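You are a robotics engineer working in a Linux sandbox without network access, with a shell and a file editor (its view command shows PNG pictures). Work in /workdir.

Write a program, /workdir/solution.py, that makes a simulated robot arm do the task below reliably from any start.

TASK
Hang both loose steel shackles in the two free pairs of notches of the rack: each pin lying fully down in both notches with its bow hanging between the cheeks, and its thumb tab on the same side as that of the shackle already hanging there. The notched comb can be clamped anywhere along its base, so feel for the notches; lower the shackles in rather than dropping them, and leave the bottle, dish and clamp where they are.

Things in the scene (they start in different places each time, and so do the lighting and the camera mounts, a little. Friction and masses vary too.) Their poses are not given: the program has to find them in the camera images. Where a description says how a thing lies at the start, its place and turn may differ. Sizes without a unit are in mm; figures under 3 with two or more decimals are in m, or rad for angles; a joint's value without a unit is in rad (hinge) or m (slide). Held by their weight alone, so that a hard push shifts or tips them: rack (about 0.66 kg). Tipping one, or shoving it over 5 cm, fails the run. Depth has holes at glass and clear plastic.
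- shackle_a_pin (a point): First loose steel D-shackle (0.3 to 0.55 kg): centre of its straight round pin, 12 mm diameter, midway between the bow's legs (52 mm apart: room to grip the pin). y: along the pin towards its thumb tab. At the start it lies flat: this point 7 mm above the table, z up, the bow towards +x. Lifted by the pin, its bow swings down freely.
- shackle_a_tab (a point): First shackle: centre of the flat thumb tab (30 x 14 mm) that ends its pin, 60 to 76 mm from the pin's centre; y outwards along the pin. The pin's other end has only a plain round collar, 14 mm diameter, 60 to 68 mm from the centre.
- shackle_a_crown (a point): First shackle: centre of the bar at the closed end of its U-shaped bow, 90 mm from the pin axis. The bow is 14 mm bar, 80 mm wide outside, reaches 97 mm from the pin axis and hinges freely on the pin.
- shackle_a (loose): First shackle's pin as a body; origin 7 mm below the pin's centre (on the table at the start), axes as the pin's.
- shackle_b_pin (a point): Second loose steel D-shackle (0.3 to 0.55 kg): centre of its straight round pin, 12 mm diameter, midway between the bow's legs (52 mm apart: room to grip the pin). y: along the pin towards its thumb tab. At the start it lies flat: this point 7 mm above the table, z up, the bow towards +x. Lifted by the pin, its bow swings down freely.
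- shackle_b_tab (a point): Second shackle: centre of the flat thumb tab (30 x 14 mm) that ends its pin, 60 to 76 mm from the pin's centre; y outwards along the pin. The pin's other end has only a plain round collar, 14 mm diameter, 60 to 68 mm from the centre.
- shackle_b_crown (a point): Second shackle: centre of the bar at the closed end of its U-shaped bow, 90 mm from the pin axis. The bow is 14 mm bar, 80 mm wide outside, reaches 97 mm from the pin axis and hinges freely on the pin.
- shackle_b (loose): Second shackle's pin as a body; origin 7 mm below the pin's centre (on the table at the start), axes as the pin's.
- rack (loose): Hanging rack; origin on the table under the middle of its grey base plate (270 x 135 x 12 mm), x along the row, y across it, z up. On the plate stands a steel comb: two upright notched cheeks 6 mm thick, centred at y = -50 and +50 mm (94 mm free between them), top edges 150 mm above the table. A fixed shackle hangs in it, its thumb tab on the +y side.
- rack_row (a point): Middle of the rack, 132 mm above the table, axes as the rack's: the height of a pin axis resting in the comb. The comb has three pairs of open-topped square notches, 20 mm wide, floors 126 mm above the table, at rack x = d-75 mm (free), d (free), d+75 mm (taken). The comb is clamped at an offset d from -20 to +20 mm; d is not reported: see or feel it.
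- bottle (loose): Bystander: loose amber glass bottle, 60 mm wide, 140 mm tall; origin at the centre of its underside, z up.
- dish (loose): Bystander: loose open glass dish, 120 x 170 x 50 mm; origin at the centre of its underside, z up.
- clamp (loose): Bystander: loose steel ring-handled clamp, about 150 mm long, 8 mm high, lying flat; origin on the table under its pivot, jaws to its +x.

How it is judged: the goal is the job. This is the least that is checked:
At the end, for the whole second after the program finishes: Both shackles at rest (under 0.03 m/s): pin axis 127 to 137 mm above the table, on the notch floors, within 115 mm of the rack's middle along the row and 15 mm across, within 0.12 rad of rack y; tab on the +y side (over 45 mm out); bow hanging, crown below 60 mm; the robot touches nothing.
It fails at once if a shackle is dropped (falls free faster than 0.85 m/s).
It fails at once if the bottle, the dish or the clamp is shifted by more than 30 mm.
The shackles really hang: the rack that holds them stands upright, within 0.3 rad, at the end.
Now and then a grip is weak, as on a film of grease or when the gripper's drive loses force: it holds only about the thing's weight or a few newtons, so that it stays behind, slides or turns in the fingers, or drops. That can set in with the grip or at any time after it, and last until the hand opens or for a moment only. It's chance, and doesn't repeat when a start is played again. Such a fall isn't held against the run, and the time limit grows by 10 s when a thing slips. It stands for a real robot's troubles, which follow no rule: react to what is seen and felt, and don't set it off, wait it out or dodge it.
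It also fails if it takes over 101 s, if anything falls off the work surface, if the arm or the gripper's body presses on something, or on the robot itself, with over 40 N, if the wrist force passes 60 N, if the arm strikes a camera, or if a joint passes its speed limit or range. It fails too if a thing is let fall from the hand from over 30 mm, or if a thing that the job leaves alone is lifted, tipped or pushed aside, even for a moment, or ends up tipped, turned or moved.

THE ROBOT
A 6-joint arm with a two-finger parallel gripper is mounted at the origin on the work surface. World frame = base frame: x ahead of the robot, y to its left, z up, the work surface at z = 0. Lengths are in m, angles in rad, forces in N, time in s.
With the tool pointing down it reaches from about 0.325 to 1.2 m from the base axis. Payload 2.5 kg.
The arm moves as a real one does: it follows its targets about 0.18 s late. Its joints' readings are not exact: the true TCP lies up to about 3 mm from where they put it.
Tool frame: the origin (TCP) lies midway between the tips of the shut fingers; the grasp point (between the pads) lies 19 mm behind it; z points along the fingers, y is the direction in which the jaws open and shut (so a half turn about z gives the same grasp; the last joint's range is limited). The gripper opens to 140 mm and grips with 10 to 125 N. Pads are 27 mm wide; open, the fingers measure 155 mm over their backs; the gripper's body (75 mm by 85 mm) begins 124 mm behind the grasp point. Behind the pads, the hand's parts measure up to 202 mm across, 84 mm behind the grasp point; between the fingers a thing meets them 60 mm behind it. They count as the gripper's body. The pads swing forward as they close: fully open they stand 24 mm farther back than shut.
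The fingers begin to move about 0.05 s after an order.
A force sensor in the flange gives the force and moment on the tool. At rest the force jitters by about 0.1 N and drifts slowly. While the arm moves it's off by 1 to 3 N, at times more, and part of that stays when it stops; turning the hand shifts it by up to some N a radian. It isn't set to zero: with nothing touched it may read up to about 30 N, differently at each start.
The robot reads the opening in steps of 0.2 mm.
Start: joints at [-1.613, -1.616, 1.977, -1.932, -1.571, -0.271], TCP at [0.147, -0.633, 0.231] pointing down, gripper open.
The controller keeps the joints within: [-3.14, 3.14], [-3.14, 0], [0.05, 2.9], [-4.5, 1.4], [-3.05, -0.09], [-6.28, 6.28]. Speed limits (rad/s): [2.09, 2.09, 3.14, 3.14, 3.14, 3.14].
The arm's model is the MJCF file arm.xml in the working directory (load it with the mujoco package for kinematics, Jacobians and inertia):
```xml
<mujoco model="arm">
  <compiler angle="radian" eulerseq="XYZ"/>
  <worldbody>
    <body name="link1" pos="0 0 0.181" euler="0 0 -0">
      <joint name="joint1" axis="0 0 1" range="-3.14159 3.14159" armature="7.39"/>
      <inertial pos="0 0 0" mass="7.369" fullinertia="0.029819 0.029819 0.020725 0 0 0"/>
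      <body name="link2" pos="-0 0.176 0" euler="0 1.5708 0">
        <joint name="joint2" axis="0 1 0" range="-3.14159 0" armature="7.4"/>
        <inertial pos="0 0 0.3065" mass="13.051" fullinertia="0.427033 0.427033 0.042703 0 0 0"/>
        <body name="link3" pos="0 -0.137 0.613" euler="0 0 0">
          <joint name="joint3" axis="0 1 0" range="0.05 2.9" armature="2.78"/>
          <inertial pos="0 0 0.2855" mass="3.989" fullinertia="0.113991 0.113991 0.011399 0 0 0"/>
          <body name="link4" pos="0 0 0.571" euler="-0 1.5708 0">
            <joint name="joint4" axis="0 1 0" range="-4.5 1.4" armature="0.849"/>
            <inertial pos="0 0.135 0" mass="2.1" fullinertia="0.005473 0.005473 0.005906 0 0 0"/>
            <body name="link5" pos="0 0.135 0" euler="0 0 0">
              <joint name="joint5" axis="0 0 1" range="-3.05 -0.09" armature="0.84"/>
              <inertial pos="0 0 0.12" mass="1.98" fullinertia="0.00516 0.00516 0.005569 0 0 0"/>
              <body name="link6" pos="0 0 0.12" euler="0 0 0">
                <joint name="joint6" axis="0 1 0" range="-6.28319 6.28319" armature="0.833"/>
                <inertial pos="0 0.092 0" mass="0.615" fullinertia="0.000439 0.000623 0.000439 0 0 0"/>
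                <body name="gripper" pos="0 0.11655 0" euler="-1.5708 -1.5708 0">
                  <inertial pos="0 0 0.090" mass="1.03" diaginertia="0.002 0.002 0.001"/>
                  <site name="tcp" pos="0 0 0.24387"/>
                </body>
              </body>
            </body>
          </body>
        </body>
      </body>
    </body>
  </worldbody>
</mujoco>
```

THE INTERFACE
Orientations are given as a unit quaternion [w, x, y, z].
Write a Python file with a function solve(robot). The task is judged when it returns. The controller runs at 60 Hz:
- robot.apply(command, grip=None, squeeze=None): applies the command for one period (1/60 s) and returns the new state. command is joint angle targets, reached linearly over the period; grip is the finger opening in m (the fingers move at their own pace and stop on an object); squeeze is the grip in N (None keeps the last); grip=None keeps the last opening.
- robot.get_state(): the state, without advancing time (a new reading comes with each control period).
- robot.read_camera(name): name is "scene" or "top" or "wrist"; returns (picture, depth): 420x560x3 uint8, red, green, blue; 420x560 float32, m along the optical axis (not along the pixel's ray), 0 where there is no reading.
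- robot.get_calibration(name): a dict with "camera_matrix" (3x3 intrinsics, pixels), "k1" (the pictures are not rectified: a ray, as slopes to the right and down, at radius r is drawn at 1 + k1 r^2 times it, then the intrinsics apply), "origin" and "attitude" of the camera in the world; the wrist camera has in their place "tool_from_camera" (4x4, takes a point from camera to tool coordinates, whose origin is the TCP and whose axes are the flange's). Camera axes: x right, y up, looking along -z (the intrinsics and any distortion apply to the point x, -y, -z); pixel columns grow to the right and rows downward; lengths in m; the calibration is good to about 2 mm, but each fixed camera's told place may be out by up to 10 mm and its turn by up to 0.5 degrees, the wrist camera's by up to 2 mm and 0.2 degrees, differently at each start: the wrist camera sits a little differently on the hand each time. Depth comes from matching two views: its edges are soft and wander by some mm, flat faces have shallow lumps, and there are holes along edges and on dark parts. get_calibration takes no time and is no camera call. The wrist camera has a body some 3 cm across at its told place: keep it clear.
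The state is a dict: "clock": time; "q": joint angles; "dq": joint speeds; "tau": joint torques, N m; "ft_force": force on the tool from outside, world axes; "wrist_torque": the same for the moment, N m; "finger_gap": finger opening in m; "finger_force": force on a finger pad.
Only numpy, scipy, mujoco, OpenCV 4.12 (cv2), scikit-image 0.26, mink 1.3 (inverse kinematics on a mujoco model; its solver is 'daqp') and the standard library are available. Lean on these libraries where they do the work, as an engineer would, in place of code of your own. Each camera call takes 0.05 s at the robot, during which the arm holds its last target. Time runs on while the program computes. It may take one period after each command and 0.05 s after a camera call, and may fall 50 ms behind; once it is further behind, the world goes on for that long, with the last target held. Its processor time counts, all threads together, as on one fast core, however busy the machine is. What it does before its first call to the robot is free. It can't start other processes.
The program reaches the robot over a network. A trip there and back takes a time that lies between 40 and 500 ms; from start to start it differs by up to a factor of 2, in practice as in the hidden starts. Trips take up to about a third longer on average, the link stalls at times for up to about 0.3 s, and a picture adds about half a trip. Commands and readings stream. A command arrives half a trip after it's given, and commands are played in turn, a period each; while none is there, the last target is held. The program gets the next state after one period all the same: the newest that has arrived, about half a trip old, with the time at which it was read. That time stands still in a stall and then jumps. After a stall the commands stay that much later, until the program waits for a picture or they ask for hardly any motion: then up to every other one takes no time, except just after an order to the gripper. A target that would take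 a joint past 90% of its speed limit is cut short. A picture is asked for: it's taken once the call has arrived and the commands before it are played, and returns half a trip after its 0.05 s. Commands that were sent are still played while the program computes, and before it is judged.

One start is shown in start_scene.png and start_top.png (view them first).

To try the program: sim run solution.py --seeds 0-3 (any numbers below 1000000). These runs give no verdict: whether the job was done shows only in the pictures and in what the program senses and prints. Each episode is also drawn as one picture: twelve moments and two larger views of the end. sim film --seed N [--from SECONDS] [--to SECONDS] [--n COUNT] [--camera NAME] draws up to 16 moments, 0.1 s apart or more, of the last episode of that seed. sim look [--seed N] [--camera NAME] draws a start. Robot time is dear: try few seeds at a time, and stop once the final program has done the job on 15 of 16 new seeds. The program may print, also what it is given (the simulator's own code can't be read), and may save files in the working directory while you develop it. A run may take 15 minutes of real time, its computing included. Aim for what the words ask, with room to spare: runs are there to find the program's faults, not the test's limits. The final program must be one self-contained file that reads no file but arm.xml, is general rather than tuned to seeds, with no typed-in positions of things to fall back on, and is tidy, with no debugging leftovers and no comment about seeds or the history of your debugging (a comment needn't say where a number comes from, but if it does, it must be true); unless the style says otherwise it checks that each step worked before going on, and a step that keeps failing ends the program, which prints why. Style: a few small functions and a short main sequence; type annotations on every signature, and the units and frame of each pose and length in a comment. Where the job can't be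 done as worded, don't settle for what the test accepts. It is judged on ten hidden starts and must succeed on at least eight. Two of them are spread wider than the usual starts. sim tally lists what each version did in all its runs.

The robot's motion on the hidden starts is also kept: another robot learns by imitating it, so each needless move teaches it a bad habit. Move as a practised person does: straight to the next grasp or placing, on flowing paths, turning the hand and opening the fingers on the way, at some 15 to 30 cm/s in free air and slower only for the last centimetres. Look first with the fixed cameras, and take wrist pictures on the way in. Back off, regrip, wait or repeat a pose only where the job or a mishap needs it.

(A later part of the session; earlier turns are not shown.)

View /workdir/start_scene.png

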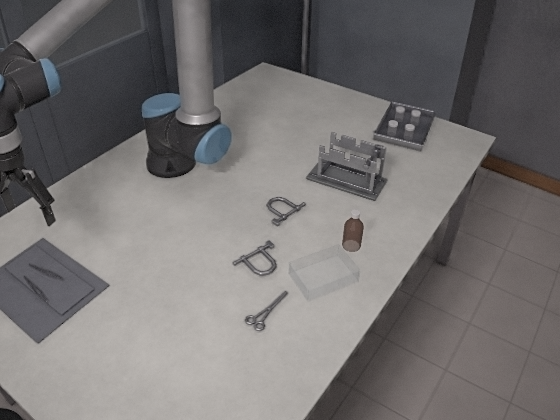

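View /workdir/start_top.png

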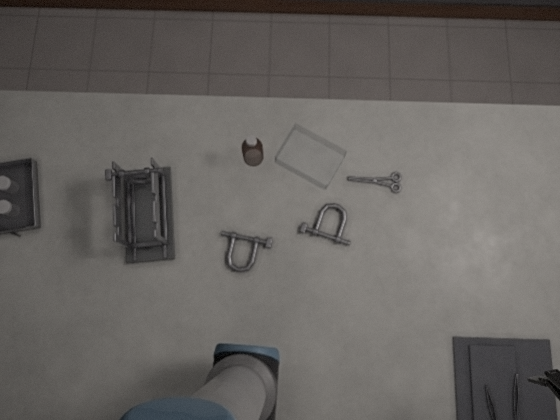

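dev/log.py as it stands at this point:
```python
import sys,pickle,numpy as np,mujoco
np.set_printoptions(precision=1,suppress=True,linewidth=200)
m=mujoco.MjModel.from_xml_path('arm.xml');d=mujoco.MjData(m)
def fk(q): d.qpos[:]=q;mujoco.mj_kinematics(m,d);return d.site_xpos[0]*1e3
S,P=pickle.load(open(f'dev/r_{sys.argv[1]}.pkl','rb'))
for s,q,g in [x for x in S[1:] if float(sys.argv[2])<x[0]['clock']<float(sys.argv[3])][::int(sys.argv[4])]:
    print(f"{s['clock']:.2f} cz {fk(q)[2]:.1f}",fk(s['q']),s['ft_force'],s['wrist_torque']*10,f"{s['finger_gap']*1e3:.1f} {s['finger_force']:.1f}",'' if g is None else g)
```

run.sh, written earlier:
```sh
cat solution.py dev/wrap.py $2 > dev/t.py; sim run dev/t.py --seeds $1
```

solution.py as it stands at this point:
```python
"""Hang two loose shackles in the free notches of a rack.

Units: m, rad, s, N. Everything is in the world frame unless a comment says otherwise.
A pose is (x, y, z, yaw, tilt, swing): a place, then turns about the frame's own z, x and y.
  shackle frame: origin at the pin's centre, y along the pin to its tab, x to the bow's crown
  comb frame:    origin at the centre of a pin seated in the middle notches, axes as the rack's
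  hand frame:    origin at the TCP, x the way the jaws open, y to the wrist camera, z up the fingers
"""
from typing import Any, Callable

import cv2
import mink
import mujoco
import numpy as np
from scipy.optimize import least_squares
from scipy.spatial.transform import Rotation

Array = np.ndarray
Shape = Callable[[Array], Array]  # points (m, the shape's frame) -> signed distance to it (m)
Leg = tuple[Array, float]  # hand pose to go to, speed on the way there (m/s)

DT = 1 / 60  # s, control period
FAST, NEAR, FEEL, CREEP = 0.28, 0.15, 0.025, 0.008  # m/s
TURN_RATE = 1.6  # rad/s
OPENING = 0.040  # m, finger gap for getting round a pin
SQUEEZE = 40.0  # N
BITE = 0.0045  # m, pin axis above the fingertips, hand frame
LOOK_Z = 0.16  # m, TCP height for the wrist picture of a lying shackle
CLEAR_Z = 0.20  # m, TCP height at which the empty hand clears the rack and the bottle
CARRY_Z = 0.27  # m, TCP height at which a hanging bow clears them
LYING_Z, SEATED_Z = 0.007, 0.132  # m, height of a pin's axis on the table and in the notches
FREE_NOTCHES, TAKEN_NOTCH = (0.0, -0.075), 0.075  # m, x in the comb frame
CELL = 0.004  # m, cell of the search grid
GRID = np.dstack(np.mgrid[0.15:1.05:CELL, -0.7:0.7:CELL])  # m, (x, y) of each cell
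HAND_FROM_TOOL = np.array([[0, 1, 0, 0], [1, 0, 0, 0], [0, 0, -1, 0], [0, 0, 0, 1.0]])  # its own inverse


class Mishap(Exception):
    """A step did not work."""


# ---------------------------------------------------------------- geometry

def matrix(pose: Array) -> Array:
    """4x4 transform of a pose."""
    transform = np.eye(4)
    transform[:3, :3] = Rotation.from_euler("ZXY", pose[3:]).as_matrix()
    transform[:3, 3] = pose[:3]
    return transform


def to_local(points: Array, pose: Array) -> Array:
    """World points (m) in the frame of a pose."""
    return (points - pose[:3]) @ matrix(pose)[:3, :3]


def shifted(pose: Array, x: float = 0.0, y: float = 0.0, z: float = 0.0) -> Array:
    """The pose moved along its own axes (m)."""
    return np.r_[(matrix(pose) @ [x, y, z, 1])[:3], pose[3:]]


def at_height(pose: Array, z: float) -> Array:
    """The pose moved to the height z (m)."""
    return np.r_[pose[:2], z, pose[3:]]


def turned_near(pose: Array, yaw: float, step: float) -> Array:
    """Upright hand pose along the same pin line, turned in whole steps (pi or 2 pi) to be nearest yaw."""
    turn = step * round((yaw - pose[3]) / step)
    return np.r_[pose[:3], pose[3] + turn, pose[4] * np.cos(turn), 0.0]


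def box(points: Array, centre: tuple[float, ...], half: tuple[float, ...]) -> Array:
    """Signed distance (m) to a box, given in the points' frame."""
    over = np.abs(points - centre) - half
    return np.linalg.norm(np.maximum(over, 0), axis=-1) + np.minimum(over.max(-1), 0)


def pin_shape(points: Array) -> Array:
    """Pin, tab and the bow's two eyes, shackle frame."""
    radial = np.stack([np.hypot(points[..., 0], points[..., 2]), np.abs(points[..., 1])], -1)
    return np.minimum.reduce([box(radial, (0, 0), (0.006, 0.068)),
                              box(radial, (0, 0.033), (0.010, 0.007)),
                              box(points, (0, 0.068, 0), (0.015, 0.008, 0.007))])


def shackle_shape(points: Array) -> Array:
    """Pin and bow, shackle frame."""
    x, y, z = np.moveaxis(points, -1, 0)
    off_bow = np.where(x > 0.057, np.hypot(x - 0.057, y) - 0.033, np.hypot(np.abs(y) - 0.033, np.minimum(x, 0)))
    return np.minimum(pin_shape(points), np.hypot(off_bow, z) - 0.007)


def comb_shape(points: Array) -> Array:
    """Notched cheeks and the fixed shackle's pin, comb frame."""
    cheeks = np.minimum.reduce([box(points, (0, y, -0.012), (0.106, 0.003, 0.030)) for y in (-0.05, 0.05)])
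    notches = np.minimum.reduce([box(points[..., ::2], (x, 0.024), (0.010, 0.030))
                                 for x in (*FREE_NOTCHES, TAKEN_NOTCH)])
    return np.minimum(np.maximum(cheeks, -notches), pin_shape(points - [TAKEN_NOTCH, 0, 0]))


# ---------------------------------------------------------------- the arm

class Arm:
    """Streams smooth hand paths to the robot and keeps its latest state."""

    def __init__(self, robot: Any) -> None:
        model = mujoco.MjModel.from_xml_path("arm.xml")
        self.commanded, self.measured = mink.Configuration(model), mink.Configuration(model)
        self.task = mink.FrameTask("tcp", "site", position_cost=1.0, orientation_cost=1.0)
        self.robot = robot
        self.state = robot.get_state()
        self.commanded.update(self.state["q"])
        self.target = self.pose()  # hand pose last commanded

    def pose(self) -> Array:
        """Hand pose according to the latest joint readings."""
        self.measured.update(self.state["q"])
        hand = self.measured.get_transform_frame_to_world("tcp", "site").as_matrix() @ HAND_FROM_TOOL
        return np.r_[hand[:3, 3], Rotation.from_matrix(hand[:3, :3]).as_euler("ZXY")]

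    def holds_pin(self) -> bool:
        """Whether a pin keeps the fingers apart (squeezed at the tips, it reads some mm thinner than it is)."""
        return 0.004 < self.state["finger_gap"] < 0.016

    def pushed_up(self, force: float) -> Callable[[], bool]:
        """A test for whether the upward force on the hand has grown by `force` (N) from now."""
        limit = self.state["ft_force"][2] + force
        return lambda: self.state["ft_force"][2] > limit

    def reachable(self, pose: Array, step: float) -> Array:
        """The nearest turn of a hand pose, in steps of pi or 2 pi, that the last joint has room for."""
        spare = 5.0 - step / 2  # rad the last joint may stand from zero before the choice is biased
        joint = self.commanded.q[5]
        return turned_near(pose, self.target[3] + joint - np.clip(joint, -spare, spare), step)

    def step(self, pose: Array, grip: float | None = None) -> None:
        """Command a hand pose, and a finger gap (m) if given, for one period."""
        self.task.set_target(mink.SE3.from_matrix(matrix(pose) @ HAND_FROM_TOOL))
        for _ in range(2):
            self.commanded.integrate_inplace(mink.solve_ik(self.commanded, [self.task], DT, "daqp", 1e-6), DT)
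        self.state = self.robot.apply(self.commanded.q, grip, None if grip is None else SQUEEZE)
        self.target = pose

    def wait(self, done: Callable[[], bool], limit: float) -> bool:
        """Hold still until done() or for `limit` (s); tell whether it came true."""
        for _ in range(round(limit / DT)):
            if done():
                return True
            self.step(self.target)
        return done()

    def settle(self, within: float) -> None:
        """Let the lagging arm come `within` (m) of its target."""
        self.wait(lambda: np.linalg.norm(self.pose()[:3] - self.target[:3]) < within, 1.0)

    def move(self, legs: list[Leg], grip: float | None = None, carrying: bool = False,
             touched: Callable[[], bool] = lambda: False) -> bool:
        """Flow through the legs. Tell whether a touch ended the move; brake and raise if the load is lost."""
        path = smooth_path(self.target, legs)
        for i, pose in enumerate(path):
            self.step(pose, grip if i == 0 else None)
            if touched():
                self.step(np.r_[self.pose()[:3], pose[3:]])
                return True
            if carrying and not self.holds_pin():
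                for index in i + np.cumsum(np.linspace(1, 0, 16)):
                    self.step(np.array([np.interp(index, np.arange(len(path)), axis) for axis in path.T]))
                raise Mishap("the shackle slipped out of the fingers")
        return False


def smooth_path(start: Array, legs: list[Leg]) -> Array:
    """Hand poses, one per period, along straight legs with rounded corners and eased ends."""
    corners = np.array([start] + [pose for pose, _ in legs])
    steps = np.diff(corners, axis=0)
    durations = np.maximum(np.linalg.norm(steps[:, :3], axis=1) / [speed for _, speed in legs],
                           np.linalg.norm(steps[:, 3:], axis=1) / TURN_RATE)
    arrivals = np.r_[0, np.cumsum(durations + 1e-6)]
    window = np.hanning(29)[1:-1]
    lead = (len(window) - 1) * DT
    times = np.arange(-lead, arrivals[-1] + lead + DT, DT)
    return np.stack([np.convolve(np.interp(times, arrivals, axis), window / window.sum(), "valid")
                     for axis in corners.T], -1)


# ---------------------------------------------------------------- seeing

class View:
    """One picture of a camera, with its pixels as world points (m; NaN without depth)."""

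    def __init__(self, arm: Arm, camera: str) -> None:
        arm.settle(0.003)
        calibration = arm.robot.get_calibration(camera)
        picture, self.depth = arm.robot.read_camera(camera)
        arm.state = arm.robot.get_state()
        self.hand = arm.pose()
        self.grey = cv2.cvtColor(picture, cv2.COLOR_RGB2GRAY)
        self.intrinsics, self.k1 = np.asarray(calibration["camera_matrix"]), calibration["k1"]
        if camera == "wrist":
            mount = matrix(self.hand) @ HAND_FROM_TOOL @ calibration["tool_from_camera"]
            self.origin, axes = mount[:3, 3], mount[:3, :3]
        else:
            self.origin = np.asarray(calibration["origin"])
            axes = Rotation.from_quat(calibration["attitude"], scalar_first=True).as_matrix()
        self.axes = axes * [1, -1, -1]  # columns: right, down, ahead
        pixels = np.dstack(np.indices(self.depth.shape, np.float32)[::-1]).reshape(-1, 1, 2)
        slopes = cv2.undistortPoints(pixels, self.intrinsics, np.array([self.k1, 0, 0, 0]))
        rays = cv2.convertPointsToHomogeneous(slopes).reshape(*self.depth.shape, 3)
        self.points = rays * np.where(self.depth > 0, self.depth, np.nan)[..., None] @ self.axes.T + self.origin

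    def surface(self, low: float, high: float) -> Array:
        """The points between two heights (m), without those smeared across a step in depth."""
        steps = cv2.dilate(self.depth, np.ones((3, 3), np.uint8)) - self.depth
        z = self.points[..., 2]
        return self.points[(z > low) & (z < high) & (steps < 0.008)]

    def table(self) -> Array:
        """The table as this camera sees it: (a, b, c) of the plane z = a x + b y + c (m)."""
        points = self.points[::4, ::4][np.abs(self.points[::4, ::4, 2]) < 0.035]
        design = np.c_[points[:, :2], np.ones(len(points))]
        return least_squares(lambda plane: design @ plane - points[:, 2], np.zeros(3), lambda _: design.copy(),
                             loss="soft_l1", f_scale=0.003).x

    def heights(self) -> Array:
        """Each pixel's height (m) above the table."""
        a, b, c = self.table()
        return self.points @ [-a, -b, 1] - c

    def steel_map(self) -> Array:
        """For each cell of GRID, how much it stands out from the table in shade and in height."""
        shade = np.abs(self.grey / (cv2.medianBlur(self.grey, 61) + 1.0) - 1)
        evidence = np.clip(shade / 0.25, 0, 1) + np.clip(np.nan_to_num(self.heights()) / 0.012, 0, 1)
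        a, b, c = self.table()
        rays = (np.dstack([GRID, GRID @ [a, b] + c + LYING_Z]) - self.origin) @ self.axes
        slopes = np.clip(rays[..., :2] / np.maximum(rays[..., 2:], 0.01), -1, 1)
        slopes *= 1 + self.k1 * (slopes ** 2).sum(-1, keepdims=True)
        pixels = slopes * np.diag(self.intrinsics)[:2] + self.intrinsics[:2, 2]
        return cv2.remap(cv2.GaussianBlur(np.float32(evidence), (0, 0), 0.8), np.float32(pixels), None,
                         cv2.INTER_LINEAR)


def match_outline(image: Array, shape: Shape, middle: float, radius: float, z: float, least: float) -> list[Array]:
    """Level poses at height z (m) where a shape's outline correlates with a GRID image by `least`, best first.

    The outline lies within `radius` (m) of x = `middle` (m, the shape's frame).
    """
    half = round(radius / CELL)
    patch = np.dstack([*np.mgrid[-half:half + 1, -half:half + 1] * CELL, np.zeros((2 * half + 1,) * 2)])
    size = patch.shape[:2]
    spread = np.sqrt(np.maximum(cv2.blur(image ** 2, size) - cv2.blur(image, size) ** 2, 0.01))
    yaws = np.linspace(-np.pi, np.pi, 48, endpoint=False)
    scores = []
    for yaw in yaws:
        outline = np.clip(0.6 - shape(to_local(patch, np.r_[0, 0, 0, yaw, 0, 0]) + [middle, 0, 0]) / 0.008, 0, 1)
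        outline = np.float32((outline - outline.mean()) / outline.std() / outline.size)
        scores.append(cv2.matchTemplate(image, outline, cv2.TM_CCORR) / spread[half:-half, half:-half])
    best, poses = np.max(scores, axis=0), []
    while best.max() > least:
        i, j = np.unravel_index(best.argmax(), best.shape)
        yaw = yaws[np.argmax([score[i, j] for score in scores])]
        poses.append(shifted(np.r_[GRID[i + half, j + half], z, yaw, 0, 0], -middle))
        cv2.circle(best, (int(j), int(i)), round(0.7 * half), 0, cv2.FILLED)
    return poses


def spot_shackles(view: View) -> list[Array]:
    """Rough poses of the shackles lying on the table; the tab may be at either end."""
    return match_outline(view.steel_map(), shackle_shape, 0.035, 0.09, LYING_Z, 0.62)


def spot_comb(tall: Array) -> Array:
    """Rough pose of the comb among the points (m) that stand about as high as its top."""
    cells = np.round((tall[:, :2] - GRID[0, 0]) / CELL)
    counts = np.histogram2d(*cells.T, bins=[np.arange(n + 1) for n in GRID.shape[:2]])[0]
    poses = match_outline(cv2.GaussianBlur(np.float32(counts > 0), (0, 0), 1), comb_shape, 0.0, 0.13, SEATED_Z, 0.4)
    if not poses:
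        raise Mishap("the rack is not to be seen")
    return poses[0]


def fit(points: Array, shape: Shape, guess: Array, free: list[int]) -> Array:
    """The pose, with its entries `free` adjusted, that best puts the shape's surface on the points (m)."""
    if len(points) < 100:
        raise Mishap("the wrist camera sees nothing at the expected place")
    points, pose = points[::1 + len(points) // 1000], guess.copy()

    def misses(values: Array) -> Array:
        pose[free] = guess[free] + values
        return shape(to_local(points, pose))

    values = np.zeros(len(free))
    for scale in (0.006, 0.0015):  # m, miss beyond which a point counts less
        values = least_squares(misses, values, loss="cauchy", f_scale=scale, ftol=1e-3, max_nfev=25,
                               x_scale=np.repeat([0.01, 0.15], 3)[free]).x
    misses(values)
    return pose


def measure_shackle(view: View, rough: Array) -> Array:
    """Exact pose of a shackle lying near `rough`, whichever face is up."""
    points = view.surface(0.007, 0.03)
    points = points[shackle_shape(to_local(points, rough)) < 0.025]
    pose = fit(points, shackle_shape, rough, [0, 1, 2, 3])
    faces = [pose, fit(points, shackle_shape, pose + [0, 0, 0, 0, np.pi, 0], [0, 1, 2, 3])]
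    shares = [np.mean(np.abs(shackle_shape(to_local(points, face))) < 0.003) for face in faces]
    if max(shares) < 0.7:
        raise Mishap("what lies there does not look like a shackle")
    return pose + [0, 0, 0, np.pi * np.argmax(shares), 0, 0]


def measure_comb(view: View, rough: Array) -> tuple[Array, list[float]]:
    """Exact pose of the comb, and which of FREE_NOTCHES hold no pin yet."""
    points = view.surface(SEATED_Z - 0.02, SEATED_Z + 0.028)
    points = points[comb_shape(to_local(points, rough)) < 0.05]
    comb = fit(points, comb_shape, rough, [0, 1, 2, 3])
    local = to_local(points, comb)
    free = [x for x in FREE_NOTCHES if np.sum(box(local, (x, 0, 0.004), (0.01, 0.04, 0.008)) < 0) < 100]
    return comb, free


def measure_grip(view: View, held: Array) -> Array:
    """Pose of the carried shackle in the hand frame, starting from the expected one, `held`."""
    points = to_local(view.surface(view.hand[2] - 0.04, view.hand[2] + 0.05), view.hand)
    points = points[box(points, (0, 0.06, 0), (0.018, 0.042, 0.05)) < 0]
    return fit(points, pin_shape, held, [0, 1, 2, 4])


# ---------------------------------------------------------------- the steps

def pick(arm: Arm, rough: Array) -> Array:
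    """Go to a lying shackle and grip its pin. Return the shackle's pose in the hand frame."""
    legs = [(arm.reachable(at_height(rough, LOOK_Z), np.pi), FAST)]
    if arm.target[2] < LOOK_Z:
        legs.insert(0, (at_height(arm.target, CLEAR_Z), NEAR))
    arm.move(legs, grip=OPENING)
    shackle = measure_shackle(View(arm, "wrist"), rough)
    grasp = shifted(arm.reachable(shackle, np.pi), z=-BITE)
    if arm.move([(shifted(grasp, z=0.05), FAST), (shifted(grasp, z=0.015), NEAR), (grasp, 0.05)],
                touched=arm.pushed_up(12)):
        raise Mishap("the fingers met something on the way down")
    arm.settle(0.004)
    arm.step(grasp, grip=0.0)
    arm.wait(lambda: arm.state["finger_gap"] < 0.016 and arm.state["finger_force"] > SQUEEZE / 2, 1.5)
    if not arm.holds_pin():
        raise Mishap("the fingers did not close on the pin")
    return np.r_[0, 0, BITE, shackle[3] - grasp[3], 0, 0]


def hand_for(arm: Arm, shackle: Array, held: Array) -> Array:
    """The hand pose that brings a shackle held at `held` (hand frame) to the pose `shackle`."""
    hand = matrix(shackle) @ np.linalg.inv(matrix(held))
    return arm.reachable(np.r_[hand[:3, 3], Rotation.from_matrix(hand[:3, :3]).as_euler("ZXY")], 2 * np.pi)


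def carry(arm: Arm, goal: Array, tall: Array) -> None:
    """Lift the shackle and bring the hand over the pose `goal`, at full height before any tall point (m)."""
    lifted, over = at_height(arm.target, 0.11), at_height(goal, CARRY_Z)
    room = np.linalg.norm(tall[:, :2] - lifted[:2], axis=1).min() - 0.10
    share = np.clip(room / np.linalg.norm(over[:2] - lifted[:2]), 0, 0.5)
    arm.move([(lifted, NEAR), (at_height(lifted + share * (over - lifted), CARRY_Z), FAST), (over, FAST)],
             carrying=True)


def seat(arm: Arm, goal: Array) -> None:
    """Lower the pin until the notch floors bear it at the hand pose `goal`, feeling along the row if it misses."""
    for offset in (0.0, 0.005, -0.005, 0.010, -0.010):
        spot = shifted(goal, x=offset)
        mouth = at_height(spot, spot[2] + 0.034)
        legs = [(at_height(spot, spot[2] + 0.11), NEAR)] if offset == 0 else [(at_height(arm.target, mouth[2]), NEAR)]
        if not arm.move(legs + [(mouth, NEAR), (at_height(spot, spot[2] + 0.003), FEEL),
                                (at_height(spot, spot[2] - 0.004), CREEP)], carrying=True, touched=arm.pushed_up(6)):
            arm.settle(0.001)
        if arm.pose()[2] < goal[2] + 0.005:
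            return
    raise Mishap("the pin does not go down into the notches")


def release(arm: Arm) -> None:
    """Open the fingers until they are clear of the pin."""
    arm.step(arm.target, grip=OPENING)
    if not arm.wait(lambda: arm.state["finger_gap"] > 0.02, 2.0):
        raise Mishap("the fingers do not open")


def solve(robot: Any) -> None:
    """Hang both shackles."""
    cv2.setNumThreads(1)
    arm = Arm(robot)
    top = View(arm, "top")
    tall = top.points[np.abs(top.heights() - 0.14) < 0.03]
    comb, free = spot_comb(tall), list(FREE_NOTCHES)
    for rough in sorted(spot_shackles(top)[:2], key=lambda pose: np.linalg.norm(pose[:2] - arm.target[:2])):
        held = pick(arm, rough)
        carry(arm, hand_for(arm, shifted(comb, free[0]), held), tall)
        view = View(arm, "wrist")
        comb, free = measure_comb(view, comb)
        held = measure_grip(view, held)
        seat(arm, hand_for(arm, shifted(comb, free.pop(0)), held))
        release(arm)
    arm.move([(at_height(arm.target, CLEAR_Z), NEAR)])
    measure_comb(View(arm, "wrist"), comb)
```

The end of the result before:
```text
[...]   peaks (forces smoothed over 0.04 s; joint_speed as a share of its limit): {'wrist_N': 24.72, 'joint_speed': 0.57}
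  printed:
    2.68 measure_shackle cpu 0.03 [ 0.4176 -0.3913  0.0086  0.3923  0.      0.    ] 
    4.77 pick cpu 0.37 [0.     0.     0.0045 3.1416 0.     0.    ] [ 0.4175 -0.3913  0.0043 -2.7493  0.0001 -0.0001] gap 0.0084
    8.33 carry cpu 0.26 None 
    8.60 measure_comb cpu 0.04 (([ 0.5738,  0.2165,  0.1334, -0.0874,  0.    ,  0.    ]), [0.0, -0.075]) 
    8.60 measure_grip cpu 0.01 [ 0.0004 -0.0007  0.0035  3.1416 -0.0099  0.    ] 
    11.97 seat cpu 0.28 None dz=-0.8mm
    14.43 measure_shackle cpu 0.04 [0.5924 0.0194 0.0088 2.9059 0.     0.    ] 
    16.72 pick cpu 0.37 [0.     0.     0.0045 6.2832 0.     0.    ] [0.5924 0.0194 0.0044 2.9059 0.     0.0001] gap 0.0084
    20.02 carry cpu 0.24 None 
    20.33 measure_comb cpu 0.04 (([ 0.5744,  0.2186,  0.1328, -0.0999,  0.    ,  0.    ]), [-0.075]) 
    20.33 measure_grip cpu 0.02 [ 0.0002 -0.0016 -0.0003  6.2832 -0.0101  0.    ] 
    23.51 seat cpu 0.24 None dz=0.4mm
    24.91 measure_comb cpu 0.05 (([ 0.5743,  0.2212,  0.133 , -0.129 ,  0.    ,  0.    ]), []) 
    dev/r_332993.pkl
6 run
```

```bash
cd /workdir; python dev/log.py 332993 16.7 23.8 12; python - <<'E'
s=open('solution.py').read()
a=s.index("def fit(");b=s.index("def measure_shackle")
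s=s[:a]+'''def fit(points: Array, shape: Shape, guess: Array, free: list[int]) -> Array:
    """The pose, with its entries `free` adjusted, that best puts the shape's surface on the points (m).

    A first pass draws the points to 3 mm inside the shape, so that none catch on the back of a thin part.
    """
    if len(points) < 100:
        raise Mishap("the wrist camera sees nothing at the expected place")
    points, pose = points[::1 + len(points) // 1000], guess.copy()
    axes = np.diag([0.01] * 3 + [0.15] * 3)[free]  # m, rad: a typical change of each free entry
    for inside, slack in ((0.003, 0.006), (0.0, 0.0015)):
        pose += least_squares(lambda change: shape(to_local(points, pose + change @ axes)) + inside,
                              np.zeros(len(free)), loss="cauchy", f_scale=slack, ftol=1e-4, max_nfev=30).x @ axes
    return pose


'''+s[b:]
s=s.replace('''< 0) < 100]
    return comb, free''','''< 0) < 100]
    bare = np.ones(len(points), bool)
    for x in set(FREE_NOTCHES) - set(free):
        bare &= np.abs(local[:, 0] - x) > 0.022
    return fit(points[bare], comb_shape, comb, [0, 1, 2, 3]), free''')
open('solution.py','w').write(s)
E
cat > dev/off.py <<'E'
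import sys,pickle,glob,numpy as np
sys.path.insert(0,'.')
from solution import *
np.set_printoptions(precision=4,suppress=True,linewidth=200)
class R:
    def __init__(s,p): s.p=p
    def get_state(s): return s.p[3]
    def get_calibration(s,n): return s.p[1]
    def read_camera(s,n): return s.p[2]
def view(p): return View(Arm(R(p)),p[0])
def load(i): return pickle.load(open(i if '/' in str(i) else f'dev/r_{i}.pkl','rb'))
E
cat > dev/t1.py <<'E'
from off import *
rng=np.random.default_rng(0)
for f in sorted(glob.glob('dev/r_*.pkl')):
    S,P=load(f);top=view(P[0]);c=spot_comb(top.points[np.abs(top.heights()-.14)<.03]);print(f,c)
    for i in (2,4,5):
        v=view(P[i]);r=np.array([measure_comb(v,c+rng.uniform(-1,1,6)*[.012,.012,0,.06,0,0])[0][:4] for _ in range(10)])
        print('  ',np.median(r,0),np.ptp(r,axis=0))
E
python dev/t1.py
```

```text
16.72 cz 4.3 [592.4  19.4   4.4] [-7.4 12.1 15.8] [ 8.1 17.8 -2.2] 8.4 41.7 
16.92 cz 7.3 [592.6  19.4   4.5] [-4.9 11.7  7.3] [ 5.5  7.2 -1.8] 8.4 41.0 
17.05 cz 29.3 [592.6  19.4   4.6] [-2.7 11.3  1.7] [ 3.9 -1.7 -1.7] 8.4 40.5 
17.31 cz 59.3 [592.2  19.5  11.7] [-4.2 11.9 -0.4] [ 4.   2.6 -1.5] 8.4 40.3 
17.51 cz 89.4 [591.9  19.5  23.5] [-2.7 12.2 -2.2] [ 4.2  2.8 -1.5] 8.4 40.3 
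17.71 cz 128.3 [592.2  19.4  50.7] [-2.9 11.9 -2.4] [ 4.2  2.8 -1.4] 8.4 40.3 
17.92 cz 181.3 [592.2  19.5  81.8] [-4.1  9.8 -1.6] [ 3.9  2.9 -1.5] 8.4 40.2 
18.12 cz 235.2 [590.8  22.8 118.3] [-2.   9.1 -3.5] [ 2.3 -1.5 -1.3] 8.4 40.2 
18.31 cz 267.6 [587.   31.7 165.8] [-3.7 10.  -3.1] [ 3.5  2.1 -0.7] 8.4 40.1 
18.51 cz 270.0 [581.8  43.3 219.2] [-2.8 12.  -0.4] [ 3.7  1.3 -0.1] 8.4 40.2 
18.72 cz 270.0 [574.9  58.7 259.4] [-1.4  9.3  0. ] [ 1.8 -0.   0.7] 8.4 40.2 
18.91 cz 270.0 [565.6  78.  268.5] [-3.5  8.2 -1.9] [3.2 1.1 1.6] 8.4 40.2 
19.12 cz 270.0 [555.1 100.5 269.5] [-3.3  6.  -0.7] [2.7 0.6 2.3] 8.4 40.2 
19.31 cz 270.0 [545.5 121.3 269.6] [-4.4  7.7 -3.1] [1.9 0.8 2.7] 8.4 40.2 
19.52 cz 270.0 [535.1 144.  269.6] [-5.4  6.  -2.2] [2.1 1.  2.7] 8.4 40.2 
19.72 cz 270.0 [525.2 165.8 269.6] [-4.9  6.5 -0.1] [1.2 1.3 2.1] 8.4 40.2 
19.91 cz 270.0 [515.6 186.6 269.6] [-6.2  6.4 -4.1] [1.5 1.6 1.5] 8.4 40.2 
20.12 cz 270.0 [505.6 208.4 269.6] [-7.8  6.  -1.8] [2.1 2.2 0.5] 8.4 40.2 
20.15 cz 270.0 [504.2 211.4 269.6] [-7.7  7.9 -1.1] [2.4 2.2 0.3] 8.4 40.2 
20.88 cz 267.8 [498.8 223.  269.6] [-8.3  6.4 -2.3] [ 1.3  2.3 -0.4] 5.1 29.7 
21.08 cz 247.7 [498.9 223.2 269. ] [-8.3  6.5 -2. ] [ 1.1  2.1 -0.4] 5.1 29.7 
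21.27 cz 217.9 [499.3 224.6 260.2] [-8.6  7.9 -2. ] [ 1.   2.  -0.3] 5.1 29.7 
21.48 cz 188.1 [499.6 227.1 234.3] [-7.6  7.7 -2. ] [ 1.4  2.3 -0.3] 5.1 29.7 
21.68 cz 167.1 [499.7 227.6 204.6] [-8.1  7.7 -2.6] [ 1.   2.3 -0.2] 5.1 29.7 
21.89 cz 160.6 [499.4 227.7 177. ] [-8.5  6.7 -2.2] [ 0.9  2.3 -0.3] 5.1 29.6 
22.09 cz 155.6 [499.3 227.7 164.2] [-9.   6.6 -2.8] [ 1.1  2.3 -0.2] 5.1 29.6 
22.29 cz 150.6 [499.4 227.7 158.3] [-8.8  7.  -2.4] [ 0.9  2.3 -0.3] 5.1 29.7 
22.49 cz 145.6 [499.4 227.7 153.2] [-8.3  7.1 -2.6] [ 1.   2.4 -0.4] 5.1 29.7 
22.69 cz 140.6 [499.4 227.7 148.2] [-8.3  7.7 -3. ] [ 1.2  2.4 -0.3] 5.1 29.7 
22.87 cz 136.4 [499.4 227.7 144. ] [-8.3  7.6 -2.1] [ 0.9  2.2 -0.1] 5.1 29.7 
23.09 cz 134.4 [499.4 227.7 138.6] [-8.6  6.3 -2.4] [ 1.   2.3 -0.2] 5.1 29.7 
23.29 cz 132.8 [499.4 227.7 135.4] [-8.2  6.8 -2.6] [ 0.9  2.2 -0.4] 5.1 29.7 
23.49 cz 131.2 [499.5 227.7 133.6] [-10.2   6.6   4.1] [ 0.2  8.  -0.4] 5.1 32.2 
23.67 cz 133.6 [500.3 227.8 133.1] [-13.    5.8  17.6] [-1.8 18.1 -0.3] 5.1 37.7 
dev/r_332993.pkl [ 0.578   0.216   0.132  -0.1309  0.      0.    ]
   [ 0.5738  0.2165  0.1334 -0.0873] [0. 0. 0. 0.]
   [ 0.5741  0.2185  0.1327 -0.0985] [0.0003 0.0001 0.     0.0025]
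   [ 0.5744  0.2183  0.1329 -0.0954] [0.0003 0.0001 0.0001 0.0021]
dev/r_337035.pkl [0.626  0.304  0.132  0.2618 0.     0.    ]
   [0.6252 0.2899 0.1303 0.317 ] [0. 0. 0. 0.]
   [0.6222 0.288  0.1298 0.3045] [0.     0.     0.0001 0.0003]
   [0.6222 0.2884 0.1304 0.31  ] [0.     0.0001 0.0001 0.0008]
dev/r_338360.pkl [ 0.658   0.232   0.132  -0.2618  0.      0.    ]
   [ 0.6441  0.2322  0.1316 -0.2928] [0. 0. 0. 0.]
   [ 0.6444  0.2323  0.1315 -0.2891] [0.0001 0.0001 0.     0.0001]
   [ 0.6443  0.2314  0.1314 -0.291 ] [0.0001 0.0001 0.0001 0.0026]
dev/r_342622.pkl [ 0.61    0.156   0.132  -0.3927  0.      0.    ]
   [ 0.6019  0.1569  0.1313 -0.3367] [0. 0. 0. 0.]
   [ 0.6019  0.1564  0.1305 -0.3456] [0.0001 0.0001 0.0001 0.002 ]
   [ 0.6016  0.1561  0.1307 -0.3463] [0. 0. 0. 0.]
dev/r_342951.pkl [ 0.65    0.208   0.132  -0.1309  0.      0.    ]
   [ 0.6418  0.2134  0.1302 -0.1552] [0. 0. 0. 0.]
   [ 0.6392  0.2079  0.1298 -0.1492] [0.0001 0.0001 0.0001 0.0005]
   [ 0.6393  0.2077  0.13   -0.1562] [0.0001 0.0001 0.0001 0.0013]
dev/r_354545.pkl [ 0.598   0.268   0.132  -0.2618  0.      0.    ]
   [ 0.5969  0.2673  0.1289 -0.2897] [0. 0. 0. 0.]
   [ 0.5966  0.267   0.1285 -0.2985] [0. 0. 0. 0.]
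   [ 0.5968  0.2668  0.1291 -0.3027] [0. 0. 0. 0.]
dev/r_366800.pkl [0.602 0.232 0.132 0.    0.    0.   ]
   [0.597  0.2387 0.132  0.0571] [0. 0. 0. 0.]
   [0.5966 0.2388 0.1315 0.0491] [0.     0.     0.     0.0004]
   [0.5969 0.2375 0.1319 0.053 ] [0.0001 0.     0.     0.0003]
```

```bash
cd /workdir; cat > dev/e1.py <<'E'
def _solve(robot):
    global SQUEEZE
    arm=Arm(robot);top=View(arm,'top');rough=min(spot_shackles(top)[:2],key=lambda p:p[1])
    arm.move([(arm.reachable(at_height(rough,LOOK_Z),np.pi),FAST)],grip=.04)
    v=View(arm,'wrist');s=measure_shackle(v,rough);g=arm.reachable(s,np.pi);print('table',v.table()@[*s[:2],1])
    for gap in (.04,.026,.018):
        arm.move([(at_height(g,s[2]-.001),.1)],grip=gap);arm.wait(lambda:False,.6)
        arm.move([(at_height(g,s[2]-.016),.004)],touched=arm.pushed_up(2.5));z=arm.pose()[2];print(gap,'touch',z,'pin-touch',s[2]-z)
    for sq,up in ((40,.0045),(40,.003),(40,.001),(80,.003),(80,.001)):
        SQUEEZE=sq
        arm.move([(at_height(g,z+up),.05)],grip=.03);arm.wait(lambda:False,.6);f0=arm.state['ft_force'][2]
        arm.step(arm.target,0.);arm.wait(lambda:False,.6);o=[arm.state['ft_force'][2]-f0]
        h=at_height(g,.025)
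        for k in range(2):
            arm.move([(h,.1)]);arm.wait(lambda:False,.4);o+=[arm.state['finger_gap']*1e3,arm.state['finger_force']]
            try: measure_grip(View(arm,'wrist'),np.r_[0,0,.0045,s[3]-g[3],0,0])
            except Mishap: pass
            if k==0:
                for i in range(121): arm.step(shifted(h,.012*np.sin(i/60*2*np.pi*3)*np.sin(i/120*np.pi),0,.008*np.sin(i/60*2*np.pi*4)*np.sin(i/120*np.pi)))
        print('SQ',sq,'up',up,np.array(o))
        arm.move([(at_height(g,z+up+.0015),.05)]);arm.wait(lambda:False,.4)
E
sh dev/run.sh 6,1 dev/e1.py; python - <<'E'
import sys;sys.path.insert(0,'dev')
from off import *
for f in sorted(glob.glob('dev/r_*.pkl')):
    S,P=load(f);v=view(P[1]);L=to_local(v.surface(.1,.5),v.hand)
    m=L[(abs(L[:,1])<.006)&(abs(L[:,0])>.02)&(abs(L[:,0])<.06)]
    print(f,P[2][3]['finger_force'],P[4][3]['finger_force'],P[2][3]['finger_gap'])
E
```

```text
seed 6: stopped at 13.12 s: the force at the wrist passed 60 N (13.12 s, 0.18 s of it while the program computed)
  peaks (forces smoothed over 0.04 s; joint_speed as a share of its limit): {'wrist_N': 60.75, 'joint_speed': 0.23}
  printed:
    0.00 spot_shackles cpu 0.09 [([ 0.4217, -0.3934,  0.007 ,  0.3927,  0.    ,  0.    ]), ([0.5958, 0.0149, 0.007 , 2.8798, 0.    , 0.    ])] 
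    2.52 measure_shackle cpu 0.06 [ 0.4178 -0.3911  0.0087  0.3925  0.      0.    ] 
    table 0.0023035372535100793
    0.04 touch -0.002637770826707214 pin-touch 0.011341377811567403
    0.026 touch -0.0018581911687304276 pin-touch 0.010561798153590617
seed 1: stopped at 7.90 s: the force at the wrist passed 60 N (7.9 s, 0.18 s of it while the program computed)
  peaks (forces smoothed over 0.04 s; joint_speed as a share of its limit): {'wrist_N': 63.25, 'joint_speed': 0.22}
  printed:
    0.00 spot_shackles cpu 0.08 [([ 0.451, -0.404,  0.007,  0.   ,  0.   ,  0.   ]), ([ 0.5047, -0.1006,  0.007 ,  3.0107,  0.    ,  0.    ])] 
    2.38 measure_shackle cpu 0.06 [ 0.4564 -0.4138  0.0054  0.0163  0.      0.    ] 
    table -0.0009697205943042097
    0.04 touch -0.002659500971157941 pin-touch 0.00808106625517553
seed 1 drawn, picture: /workdir/pics/film_25_1.png
seed 6 drawn, picture: /workdir/pics/film_25_6.png
2 run
dev/r_332993.pkl 40.098498556762934 29.676780849695206 0.008448
dev/r_337035.pkl 40.776217142120004 40.84717151708901 0.008624
dev/r_338360.pkl 40.20523024722934 40.295886397361755 0.008624
dev/r_342622.pkl 40.12218645773828 40.05124993622303 0.008624
dev/r_342951.pkl 40.45427564531565 40.28235915116966 0.008624
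dev/r_354545.pkl 40.54398371838033 40.131163308396935 0.0088
dev/r_366800.pkl 40.54908346384764 39.870703937485814 0.008624
```

```bash
cd /workdir; python dev/log.py 337035 6.3 9 3; python dev/log.py 332993 7 14 6
```

```text
6.32 cz 217.3 [ 476.7 -329.7  164. ] [ 0.4 -9.3 -9.6] [ 0.  -1.   0.5] 8.6 40.8 
6.39 cz 224.7 [ 480.8 -312.5  175.1] [ 0.3 -8.  -8.6] [-0.1  0.   0.4] 8.6 40.8 
6.44 cz 232.1 [ 483.5 -301.   182.5] [ 1.7 -8.7 -8.6] [-0.1  0.6  0.4] 8.6 40.8 
6.50 cz 239.6 [ 486.7 -287.5  191.1] [  1.  -10.1  -9.3] [-0.2  0.9  0.5] 8.6 40.8 
6.55 cz 246.9 [ 489.4 -276.   198.5] [ 0.2 -7.6 -7.4] [-0.3  0.8  0.4] 8.6 40.8 
6.60 cz 253.8 [ 492.2 -264.4  206. ] [ 0.5 -8.8 -9.5] [-0.2  0.4  0.5] 8.6 40.8 
6.64 cz 259.8 [ 494.4 -254.8  212.1] [ 0.2 -9.9 -8.4] [-0.1  0.1  0.5] 8.6 40.8 
6.68 cz 264.5 [ 496.7 -245.2  218.3] [ -0.7 -10.8  -8.6] [-0.1 -0.2  0.4] 8.6 40.8 
6.74 cz 267.6 [ 499.9 -231.7  227. ] [  1.  -10.8  -7.1] [-0.  -0.6  0.4] 8.6 40.8 
6.79 cz 269.2 [ 502.7 -220.2  234.4] [ 0.1 -9.1 -9.9] [-0.1 -0.8  0.4] 8.6 40.8 
6.83 cz 269.9 [ 504.5 -212.5  239.2] [ 0.5 -8.9 -9.8] [-0.2 -0.5  0.3] 8.6 40.8 
6.90 cz 270.0 [ 508.7 -194.9  249.5] [ 1.  -9.5 -8.6] [-0.4 -0.2  0.5] 8.6 40.8 
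6.94 cz 270.0 [ 511.1 -185.   254.5] [-0.  -8.4 -7.1] [-0.7  0.1  0.4] 8.6 40.8 
6.98 cz 270.0 [ 513.5 -174.8  258.7] [ 0.3 -9.9 -7.7] [-0.7  0.4  0.4] 8.6 40.8 
7.05 cz 270.0 [ 517.5 -158.1  263.8] [ 1.9 -9.3 -8.2] [-0.7  0.4  0.5] 8.6 40.8 
7.08 cz 270.0 [ 519.5 -149.5  265.5] [ 0.6 -9.  -6.6] [-0.7  0.4  0.5] 8.6 40.8 
7.14 cz 270.0 [ 523.1 -134.1  267.5] [ 0.8 -7.7 -7.4] [-0.4  0.2  0.4] 8.6 40.8 
7.18 cz 270.0 [ 525.7 -123.   268.3] [-0.5 -8.6 -9.2] [-0.3  0.3  0.4] 8.6 40.8 
7.24 cz 270.0 [ 529.3 -107.3  269. ] [  0.7 -10.2  -9.6] [-0.1 -0.1  0.4] 8.6 40.8 
7.30 cz 270.0 [533.1 -91.5 269.3] [  0.8 -11.   -9.3] [-0.2 -0.3  0.4] 8.6 40.8 
7.34 cz 270.0 [535.7 -80.2 269.4] [-0.4 -9.5 -8.2] [-0.1 -0.3  0.6] 8.6 40.8 
7.40 cz 270.0 [539.4 -64.3 269.5] [  0.8 -10.3  -8.2] [-0.1 -0.2  0.5] 8.6 40.8 
7.44 cz 270.0 [542.1 -53.  269.5] [ 1.  -8.4 -6.9] [-0.1 -0.2  0.2] 8.6 40.8 
7.47 cz 270.0 [543.7 -46.2 269.5] [  2.2 -10.2  -6.4] [-0.1  0.1  0.3] 8.6 40.8 
7.54 cz 270.0 [548.5 -25.8 269.6] [-0.3 -9.4 -7.8] [-0.2  0.1  0.4] 8.6 40.8 
7.60 cz 270.0 [552.2 -10.  269.6] [ 0.9 -9.  -8.8] [-0.2  0.2  0.3] 8.6 40.8 
7.63 cz 270.0 [554.4  -0.9 269.6] [ 0.1 -9.3 -8.4] [-0.2  0.1  0.4] 8.6 40.8 
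7.69 cz 270.0 [558.1  15.  269.6] [  0.6 -10.7  -8.2] [-0.1  0.2  0.3] 8.6 40.8 
7.73 cz 270.0 [560.8  26.3 269.6] [  0.3 -10.   -6.4] [-0.2 -0.   0.4] 8.6 40.8 
7.79 cz 270.0 [564.5  42.2 269.6] [ -0.3 -10.4  -6.5] [-0.2  0.   0.4] 8.6 40.8 
7.84 cz 270.0 [567.8  55.8 269.7] [-0.1 -7.3 -7.2] [-0.1  0.   0.4] 8.6 40.8 
7.88 cz 270.0 [570.4  67.1 269.7] [ 1.4 -8.3 -8.9] [-0.3 -0.   0.3] 8.6 40.8 
7.95 cz 270.0 [574.7  85.2 269.7] [ 2.8 -8.4 -7.2] [-0.2 -0.1  0.3] 8.6 40.8 
8.00 cz 270.0 [577.9  98.8 269.7] [ 0.2 -8.1 -7.4] [-0.1 -0.   0.4] 8.6 40.8 
8.05 cz 270.0 [581.1 112.4 269.7] [-0.1 -7.2 -9.7] [-0.3 -0.   0.4] 8.6 40.8 
8.09 cz 270.0 [583.8 123.8 269.7] [ 0.8 -8.5 -8.3] [-0.1 -0.   0.4] 8.6 40.8 
8.12 cz 270.0 [585.4 130.6 269.7] [ 1.6 -8.2 -7.9] [-0.2  0.2  0.4] 8.6 40.8 
8.20 cz 270.0 [590.8 153.3 269.7] [ 1.5 -6.8 -9.5] [-0.2  0.1  0.4] 8.6 40.8 
8.25 cz 270.0 [594.  166.9 269.7] [-0.2 -8.7 -8.6] [-0.1  0.1  0.3] 8.6 40.8 
8.30 cz 270.0 [597.2 180.5 269.7] [ 0.  -7.2 -6.9] [-0.3 -0.   0.3] 8.6 40.8 
8.33 cz 270.0 [599.4 189.6 269.7] [ 0.3 -9.3 -8.2] [-0.1 -0.1  0.3] 8.6 40.8 
8.40 cz 270.0 [603.6 207.7 269.7] [ 2.5 -9.1 -7.4] [-0.2 -0.2  0.3] 8.6 40.8 
8.45 cz 270.0 [606.9 221.4 269.8] [ 2.8 -8.6 -8.9] [-0.3 -0.1  0.3] 8.6 40.8 
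8.48 cz 270.0 [609.  230.4 269.8] [ 2.2 -7.9 -9.8] [-0.1 -0.1  0.3] 8.6 40.8 
8.55 cz 270.0 [613.2 248.3 269.8] [ 1.  -7.3 -8.4] [ 0.8 -0.2  0.3] 8.6 40.8 
8.59 cz 270.0 [615.7 259.  269.8] [ 1.1 -6.8 -9.2] [ 1.5 -0.2  0.4] 8.6 40.8 
8.65 cz 270.0 [618.8 272.6 269.7] [ 1.1 -7.  -8.5] [ 2.7 -0.6  0.3] 8.6 40.8 
8.68 cz 270.0 [620.3 279.3 269.7] [ 2.1 -6.9 -9.4] [ 3.2 -0.8  0.3] 8.6 40.8 
8.75 cz 270.0 [622.7 290.  269.6] [ 2.6 -7.  -8.3] [ 3.6 -0.9  0.3] 8.6 40.8 
8.80 cz 270.0 [623.9 295.4 269.6] [ 2.  -7.6 -8.7] [ 3.  -1.   0.3] 8.6 40.8 
8.82 cz 270.0 [624.3 297.4 269.6] [ 2.1 -8.3 -8.4] [ 2.6 -0.7  0.2] 8.6 40.8 
8.90 cz 270.0 [625.1 301.1 269.5] [ 1.4 -8.3 -8.6] [ 1.2 -0.6  0.3] 8.6 40.8 
7.02 cz 270.0 [ 477.9 -165.3  255.5] [-5.4 11.8 -1.4] [ 3.   2.1 -3. ] 8.4 40.1 
7.11 cz 270.0 [ 483.9 -142.7  263.4] [-6.1 13.  -0.4] [ 2.8  2.5 -2.9] 8.4 40.1 
7.19 cz 270.0 [ 489.6 -121.2  267.1] [-4.1 11.7 -3. ] [ 3.   2.5 -2.7] 8.4 40.1 
7.32 cz 270.0 [498.3 -87.9 269.1] [-5.1 13.4 -1.1] [ 3.5  2.1 -2.9] 8.4 40.1 
7.42 cz 270.0 [505.3 -61.  269.4] [-4.4 13.7 -1.2] [ 3.5  1.7 -2.7] 8.4 40.1 
7.52 cz 270.0 [512.4 -34.  269.6] [-4.5 10.2 -4.4] [ 3.4  1.7 -2.7] 8.4 40.1 
7.61 cz 270.0 [518.9  -9.2 269.6] [-5.2 10.5 -3.3] [ 3.5  2.  -2.5] 8.4 40.1 
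7.70 cz 270.0 [525.5  15.5 269.7] [-3.8 12.5 -1.6] [ 3.6  2.2 -2.5] 8.4 40.1 
7.82 cz 270.0 [533.8  47.1 269.7] [-4.3 11.3 -2.8] [ 3.5  2.  -2.3] 8.4 40.1 
7.89 cz 270.0 [539.1  67.3 269.7] [-5.5 12.  -1.2] [ 3.5  1.9 -2.4] 8.4 40.1 
8.01 cz 270.0 [547.5  98.9 269.7] [-4.1 11.1 -4.2] [ 3.4  1.7 -2.2] 8.4 40.1 
8.12 cz 270.0 [555.2 128.1 269.7] [-5.1 11.4 -2.5] [ 3.4  1.8 -2. ] 8.4 40.1 
8.20 cz 270.0 [561.1 150.6 269.8] [-4.3 11.1 -2.7] [ 3.7  1.7 -2.1] 8.4 40.1 
8.32 cz 270.0 [568.8 180.1 269.7] [-3.6 12.1 -2. ] [ 5.8  1.  -2. ] 8.4 40.1 
8.42 cz 270.0 [573.6 199.1 269.7] [-3.6 14.4 -2.6] [ 7.1  0.9 -2. ] 8.4 40.1 
8.52 cz 270.0 [576.2 209.7 269.7] [-3.8 13.4 -2.3] [ 6.1  1.1 -1.9] 8.4 40.1 
8.93 cz 270.0 [577.7 215.9 269.5] [-3.8 11.6 -2.7] [ 3.3  1.8 -1.8] 8.4 40.1 
9.03 cz 269.6 [577.7 216.  269.6] [-4.3 11.6 -2.7] [ 3.5  1.6 -2. ] 8.4 40.1 
9.12 cz 266.0 [577.7 216.  269.6] [-3.8 11.3 -2.7] [ 3.4  1.8 -2. ] 8.4 40.1 
9.24 cz 256.5 [577.7 216.  269.5] [-4.1 11.7 -2.8] [ 3.4  1.7 -2. ] 8.4 40.1 
9.34 cz 242.7 [577.7 215.9 268.6] [-3.4 11.4 -2.7] [ 3.4  1.8 -2. ] 8.4 40.1 
9.44 cz 227.7 [577.3 216.  264.7] [-3.2 11.9 -1.8] [ 3.3  1.6 -2. ] 8.4 40.1 
9.54 cz 212.8 [576.3 215.9 255.9] [-4.4 11.8 -1.6] [ 3.4  1.6 -2.1] 8.4 40.1 
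9.63 cz 197.8 [575.3 215.9 244.6] [-3.9 11.4 -2.4] [ 3.1  1.9 -1.9] 8.4 40.1 
9.74 cz 183.0 [574.4 215.9 229.3] [-4.6 11.  -1.5] [ 3.  2. -2.] 8.4 40.1 
9.81 cz 170.7 [574.2 215.9 219.5] [-3.6 11.4 -1.5] [ 3.3  2.1 -2. ] 8.4 40.1 
9.93 cz 163.2 [574.  215.8 202. ] [-5.4 12.6 -1.8] [ 3.1  2.  -2.1] 8.4 40.1 
10.04 cz 159.6 [573.8 215.8 186.7] [-4.1 12.2 -2.6] [ 3.2  2.  -2.1] 8.4 40.1 
10.13 cz 157.1 [573.9 215.8 176.8] [-3.6 12.  -2. ] [ 3.1  1.6 -2.1] 8.4 40.1 
10.24 cz 154.6 [573.7 215.8 167.2] [-4.1 11.3 -2.4] [ 3.   1.9 -2.1] 8.4 40.1 
10.33 cz 152.1 [573.6 215.8 162.2] [-4.2 11.6 -3.3] [ 2.9  2.1 -2.1] 8.4 40.1 
10.43 cz 149.6 [573.7 215.8 158.6] [-4.4 11.5 -3. ] [ 2.9  2.  -1.9] 8.4 40.1 
10.48 cz 147.1 [573.7 215.8 157.1] [-4.1 12.5 -2.6] [ 3.1  1.8 -2.1] 8.4 40.1 
10.64 cz 144.6 [573.7 215.8 152.9] [-4.7 10.8 -2.3] [ 3.1  1.9 -2.1] 8.4 40.1 
10.74 cz 142.1 [573.7 215.8 150.7] [-4.3 11.6 -3.2] [ 3.1  2.1 -1.9] 8.4 40.1 
10.84 cz 139.6 [573.7 215.8 148.9] [-3.9 11.7 -2.5] [ 3.1  1.8 -2. ] 8.4 40.1 
10.93 cz 137.1 [573.7 215.8 146.9] [-4.6 11.5 -2.4] [ 3.   2.  -1.8] 8.4 40.1 
11.04 cz 134.8 [573.7 215.8 144.3] [-4.4 11.8 -1.5] [ 3.2  1.8 -2. ] 8.4 40.1 
11.13 cz 133.0 [573.7 215.8 142.1] [-4.1 11.3 -2.1] [ 3.   1.8 -2. ] 8.4 40.1 
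11.24 cz 131.9 [573.7 215.8 139.4] [-4.2 11.4 -2.5] [ 3.1  2.  -2.1] 8.4 40.1 
11.34 cz 131.1 [573.7 215.8 136.9] [-3.9 11.9 -2. ] [ 3.   1.9 -2.1] 8.4 40.1 
11.43 cz 130.3 [573.7 215.8 135. ] [-4.8 11.8 -2.5] [ 3.1  2.  -2. ] 8.4 40.1 
11.54 cz 129.5 [573.7 215.8 132.9] [-4.  11.9 -2.1] [ 3.2  1.7 -2.1] 8.4 40.1 
11.64 cz 128.7 [573.7 215.8 131.7] [-4.  11.6 -2.5] [ 3.1  1.8 -2.1] 8.4 40.1 
11.72 cz 127.9 [573.7 215.8 130.9] [-3.5 11.7 -2.3] [ 3.1  1.8 -2. ] 8.4 40.1 
11.83 cz 127.1 [573.7 215.8 130. ] [-3.9 11.6 -1.8] [ 3.4  2.2 -2. ] 8.4 40.1 
11.93 cz 126.4 [573.8 215.8 129.3] [-4.9 11.6  1.7] [ 2.4  5.  -2.3] 8.4 40.4 
12.04 cz 129.2 [574.3 215.9 129. ] [-7.4 11.6 11.5] [ 0.9 12.9 -2.3] 8.4 41.2 
12.13 cz 129.2 [574.7 215.9 128.8] [-8.8 10.9 18.6] [-0.2 19.9 -2.2] 8.4 41.8 
12.22 cz 129.2 [575.1 215.9 128.6] [-10.6  10.8  25.2] [-1.  24.6 -2.3] 8.4 42.4 
12.22 cz 129.2 [575.1 215.9 128.6] [-10.6  10.8  25.2] [-1.  24.6 -2.3] 8.4 42.4 
12.43 cz 129.2 [574.  215.8 128.7] [-4.1 11.5  2. ] [ 3.6  1.9 -2.1] 39.8 0.0 
12.53 cz 130.3 [573.9 215.8 129. ] [-4.1 11.4  2.2] [ 3.6  1.9 -2. ] 40.0 0.0 
12.64 cz 135.7 [573.9 215.8 129.2] [-3.7 11.3  1.7] [ 3.4  1.8 -2.1] 40.0 0.0 
12.73 cz 147.1 [573.9 215.8 129.2] [-4.1 11.4  1.9] [ 3.5  1.8 -2. ] 40.0 0.0 
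12.84 cz 161.7 [573.9 215.9 129.3] [-4.4 11.7  1.4] [ 3.5  1.8 -2.1] 40.0 0.0 
12.94 cz 176.6 [573.8 215.8 130.3] [-3.9 11.6  1.2] [ 3.5  1.6 -2.2] 40.0 0.0 
13.04 cz 188.9 [573.7 215.8 134.7] [-4.1 10.9 -0.8] [ 3.3  1.6 -2. ] 40.0 0.0 
13.14 cz 194.2 [573.7 215.8 143.8] [-2.9 13.1  0.6] [ 3.5  1.8 -2.2] 40.0 0.0 
13.24 cz 191.9 [573.9 215.8 156.5] [-3.8 11.5  0.2] [ 3.5  1.6 -2.2] 40.0 0.0 
13.33 cz 186.7 [574.  215.6 169.4] [-3.6 10.5  0.6] [ 4.   1.6 -2. ] 40.0 0.0 
13.43 cz 181.3 [574.5 212.6 182.2] [-5.4 12.9  1.7] [ 5.2  1.9 -2. ] 40.0 0.0 
13.54 cz 175.8 [575.9 201.7 190.3] [-4.7 14.2  2. ] [ 5.6  2.1 -1.9] 40.0 0.0 
13.64 cz 170.4 [578.1 182.8 191.2] [-3.  13.1  1.6] [ 5.   1.9 -2. ] 40.0 0.0 
13.72 cz 165.3 [580.2 162.9 188.6] [-3.2 12.   1.3] [ 4.1  1.6 -2. ] 40.0 0.0 
13.84 cz 161.7 [583.6 132.4 183.2] [-3.1 11.   3.5] [ 3.7  1.7 -1.9] 40.0 0.0 
13.94 cz 160.2 [586.6 105.4 178. ] [-4.1 11.9  1. ] [ 3.7  1.8 -1.7] 40.0 0.0
```

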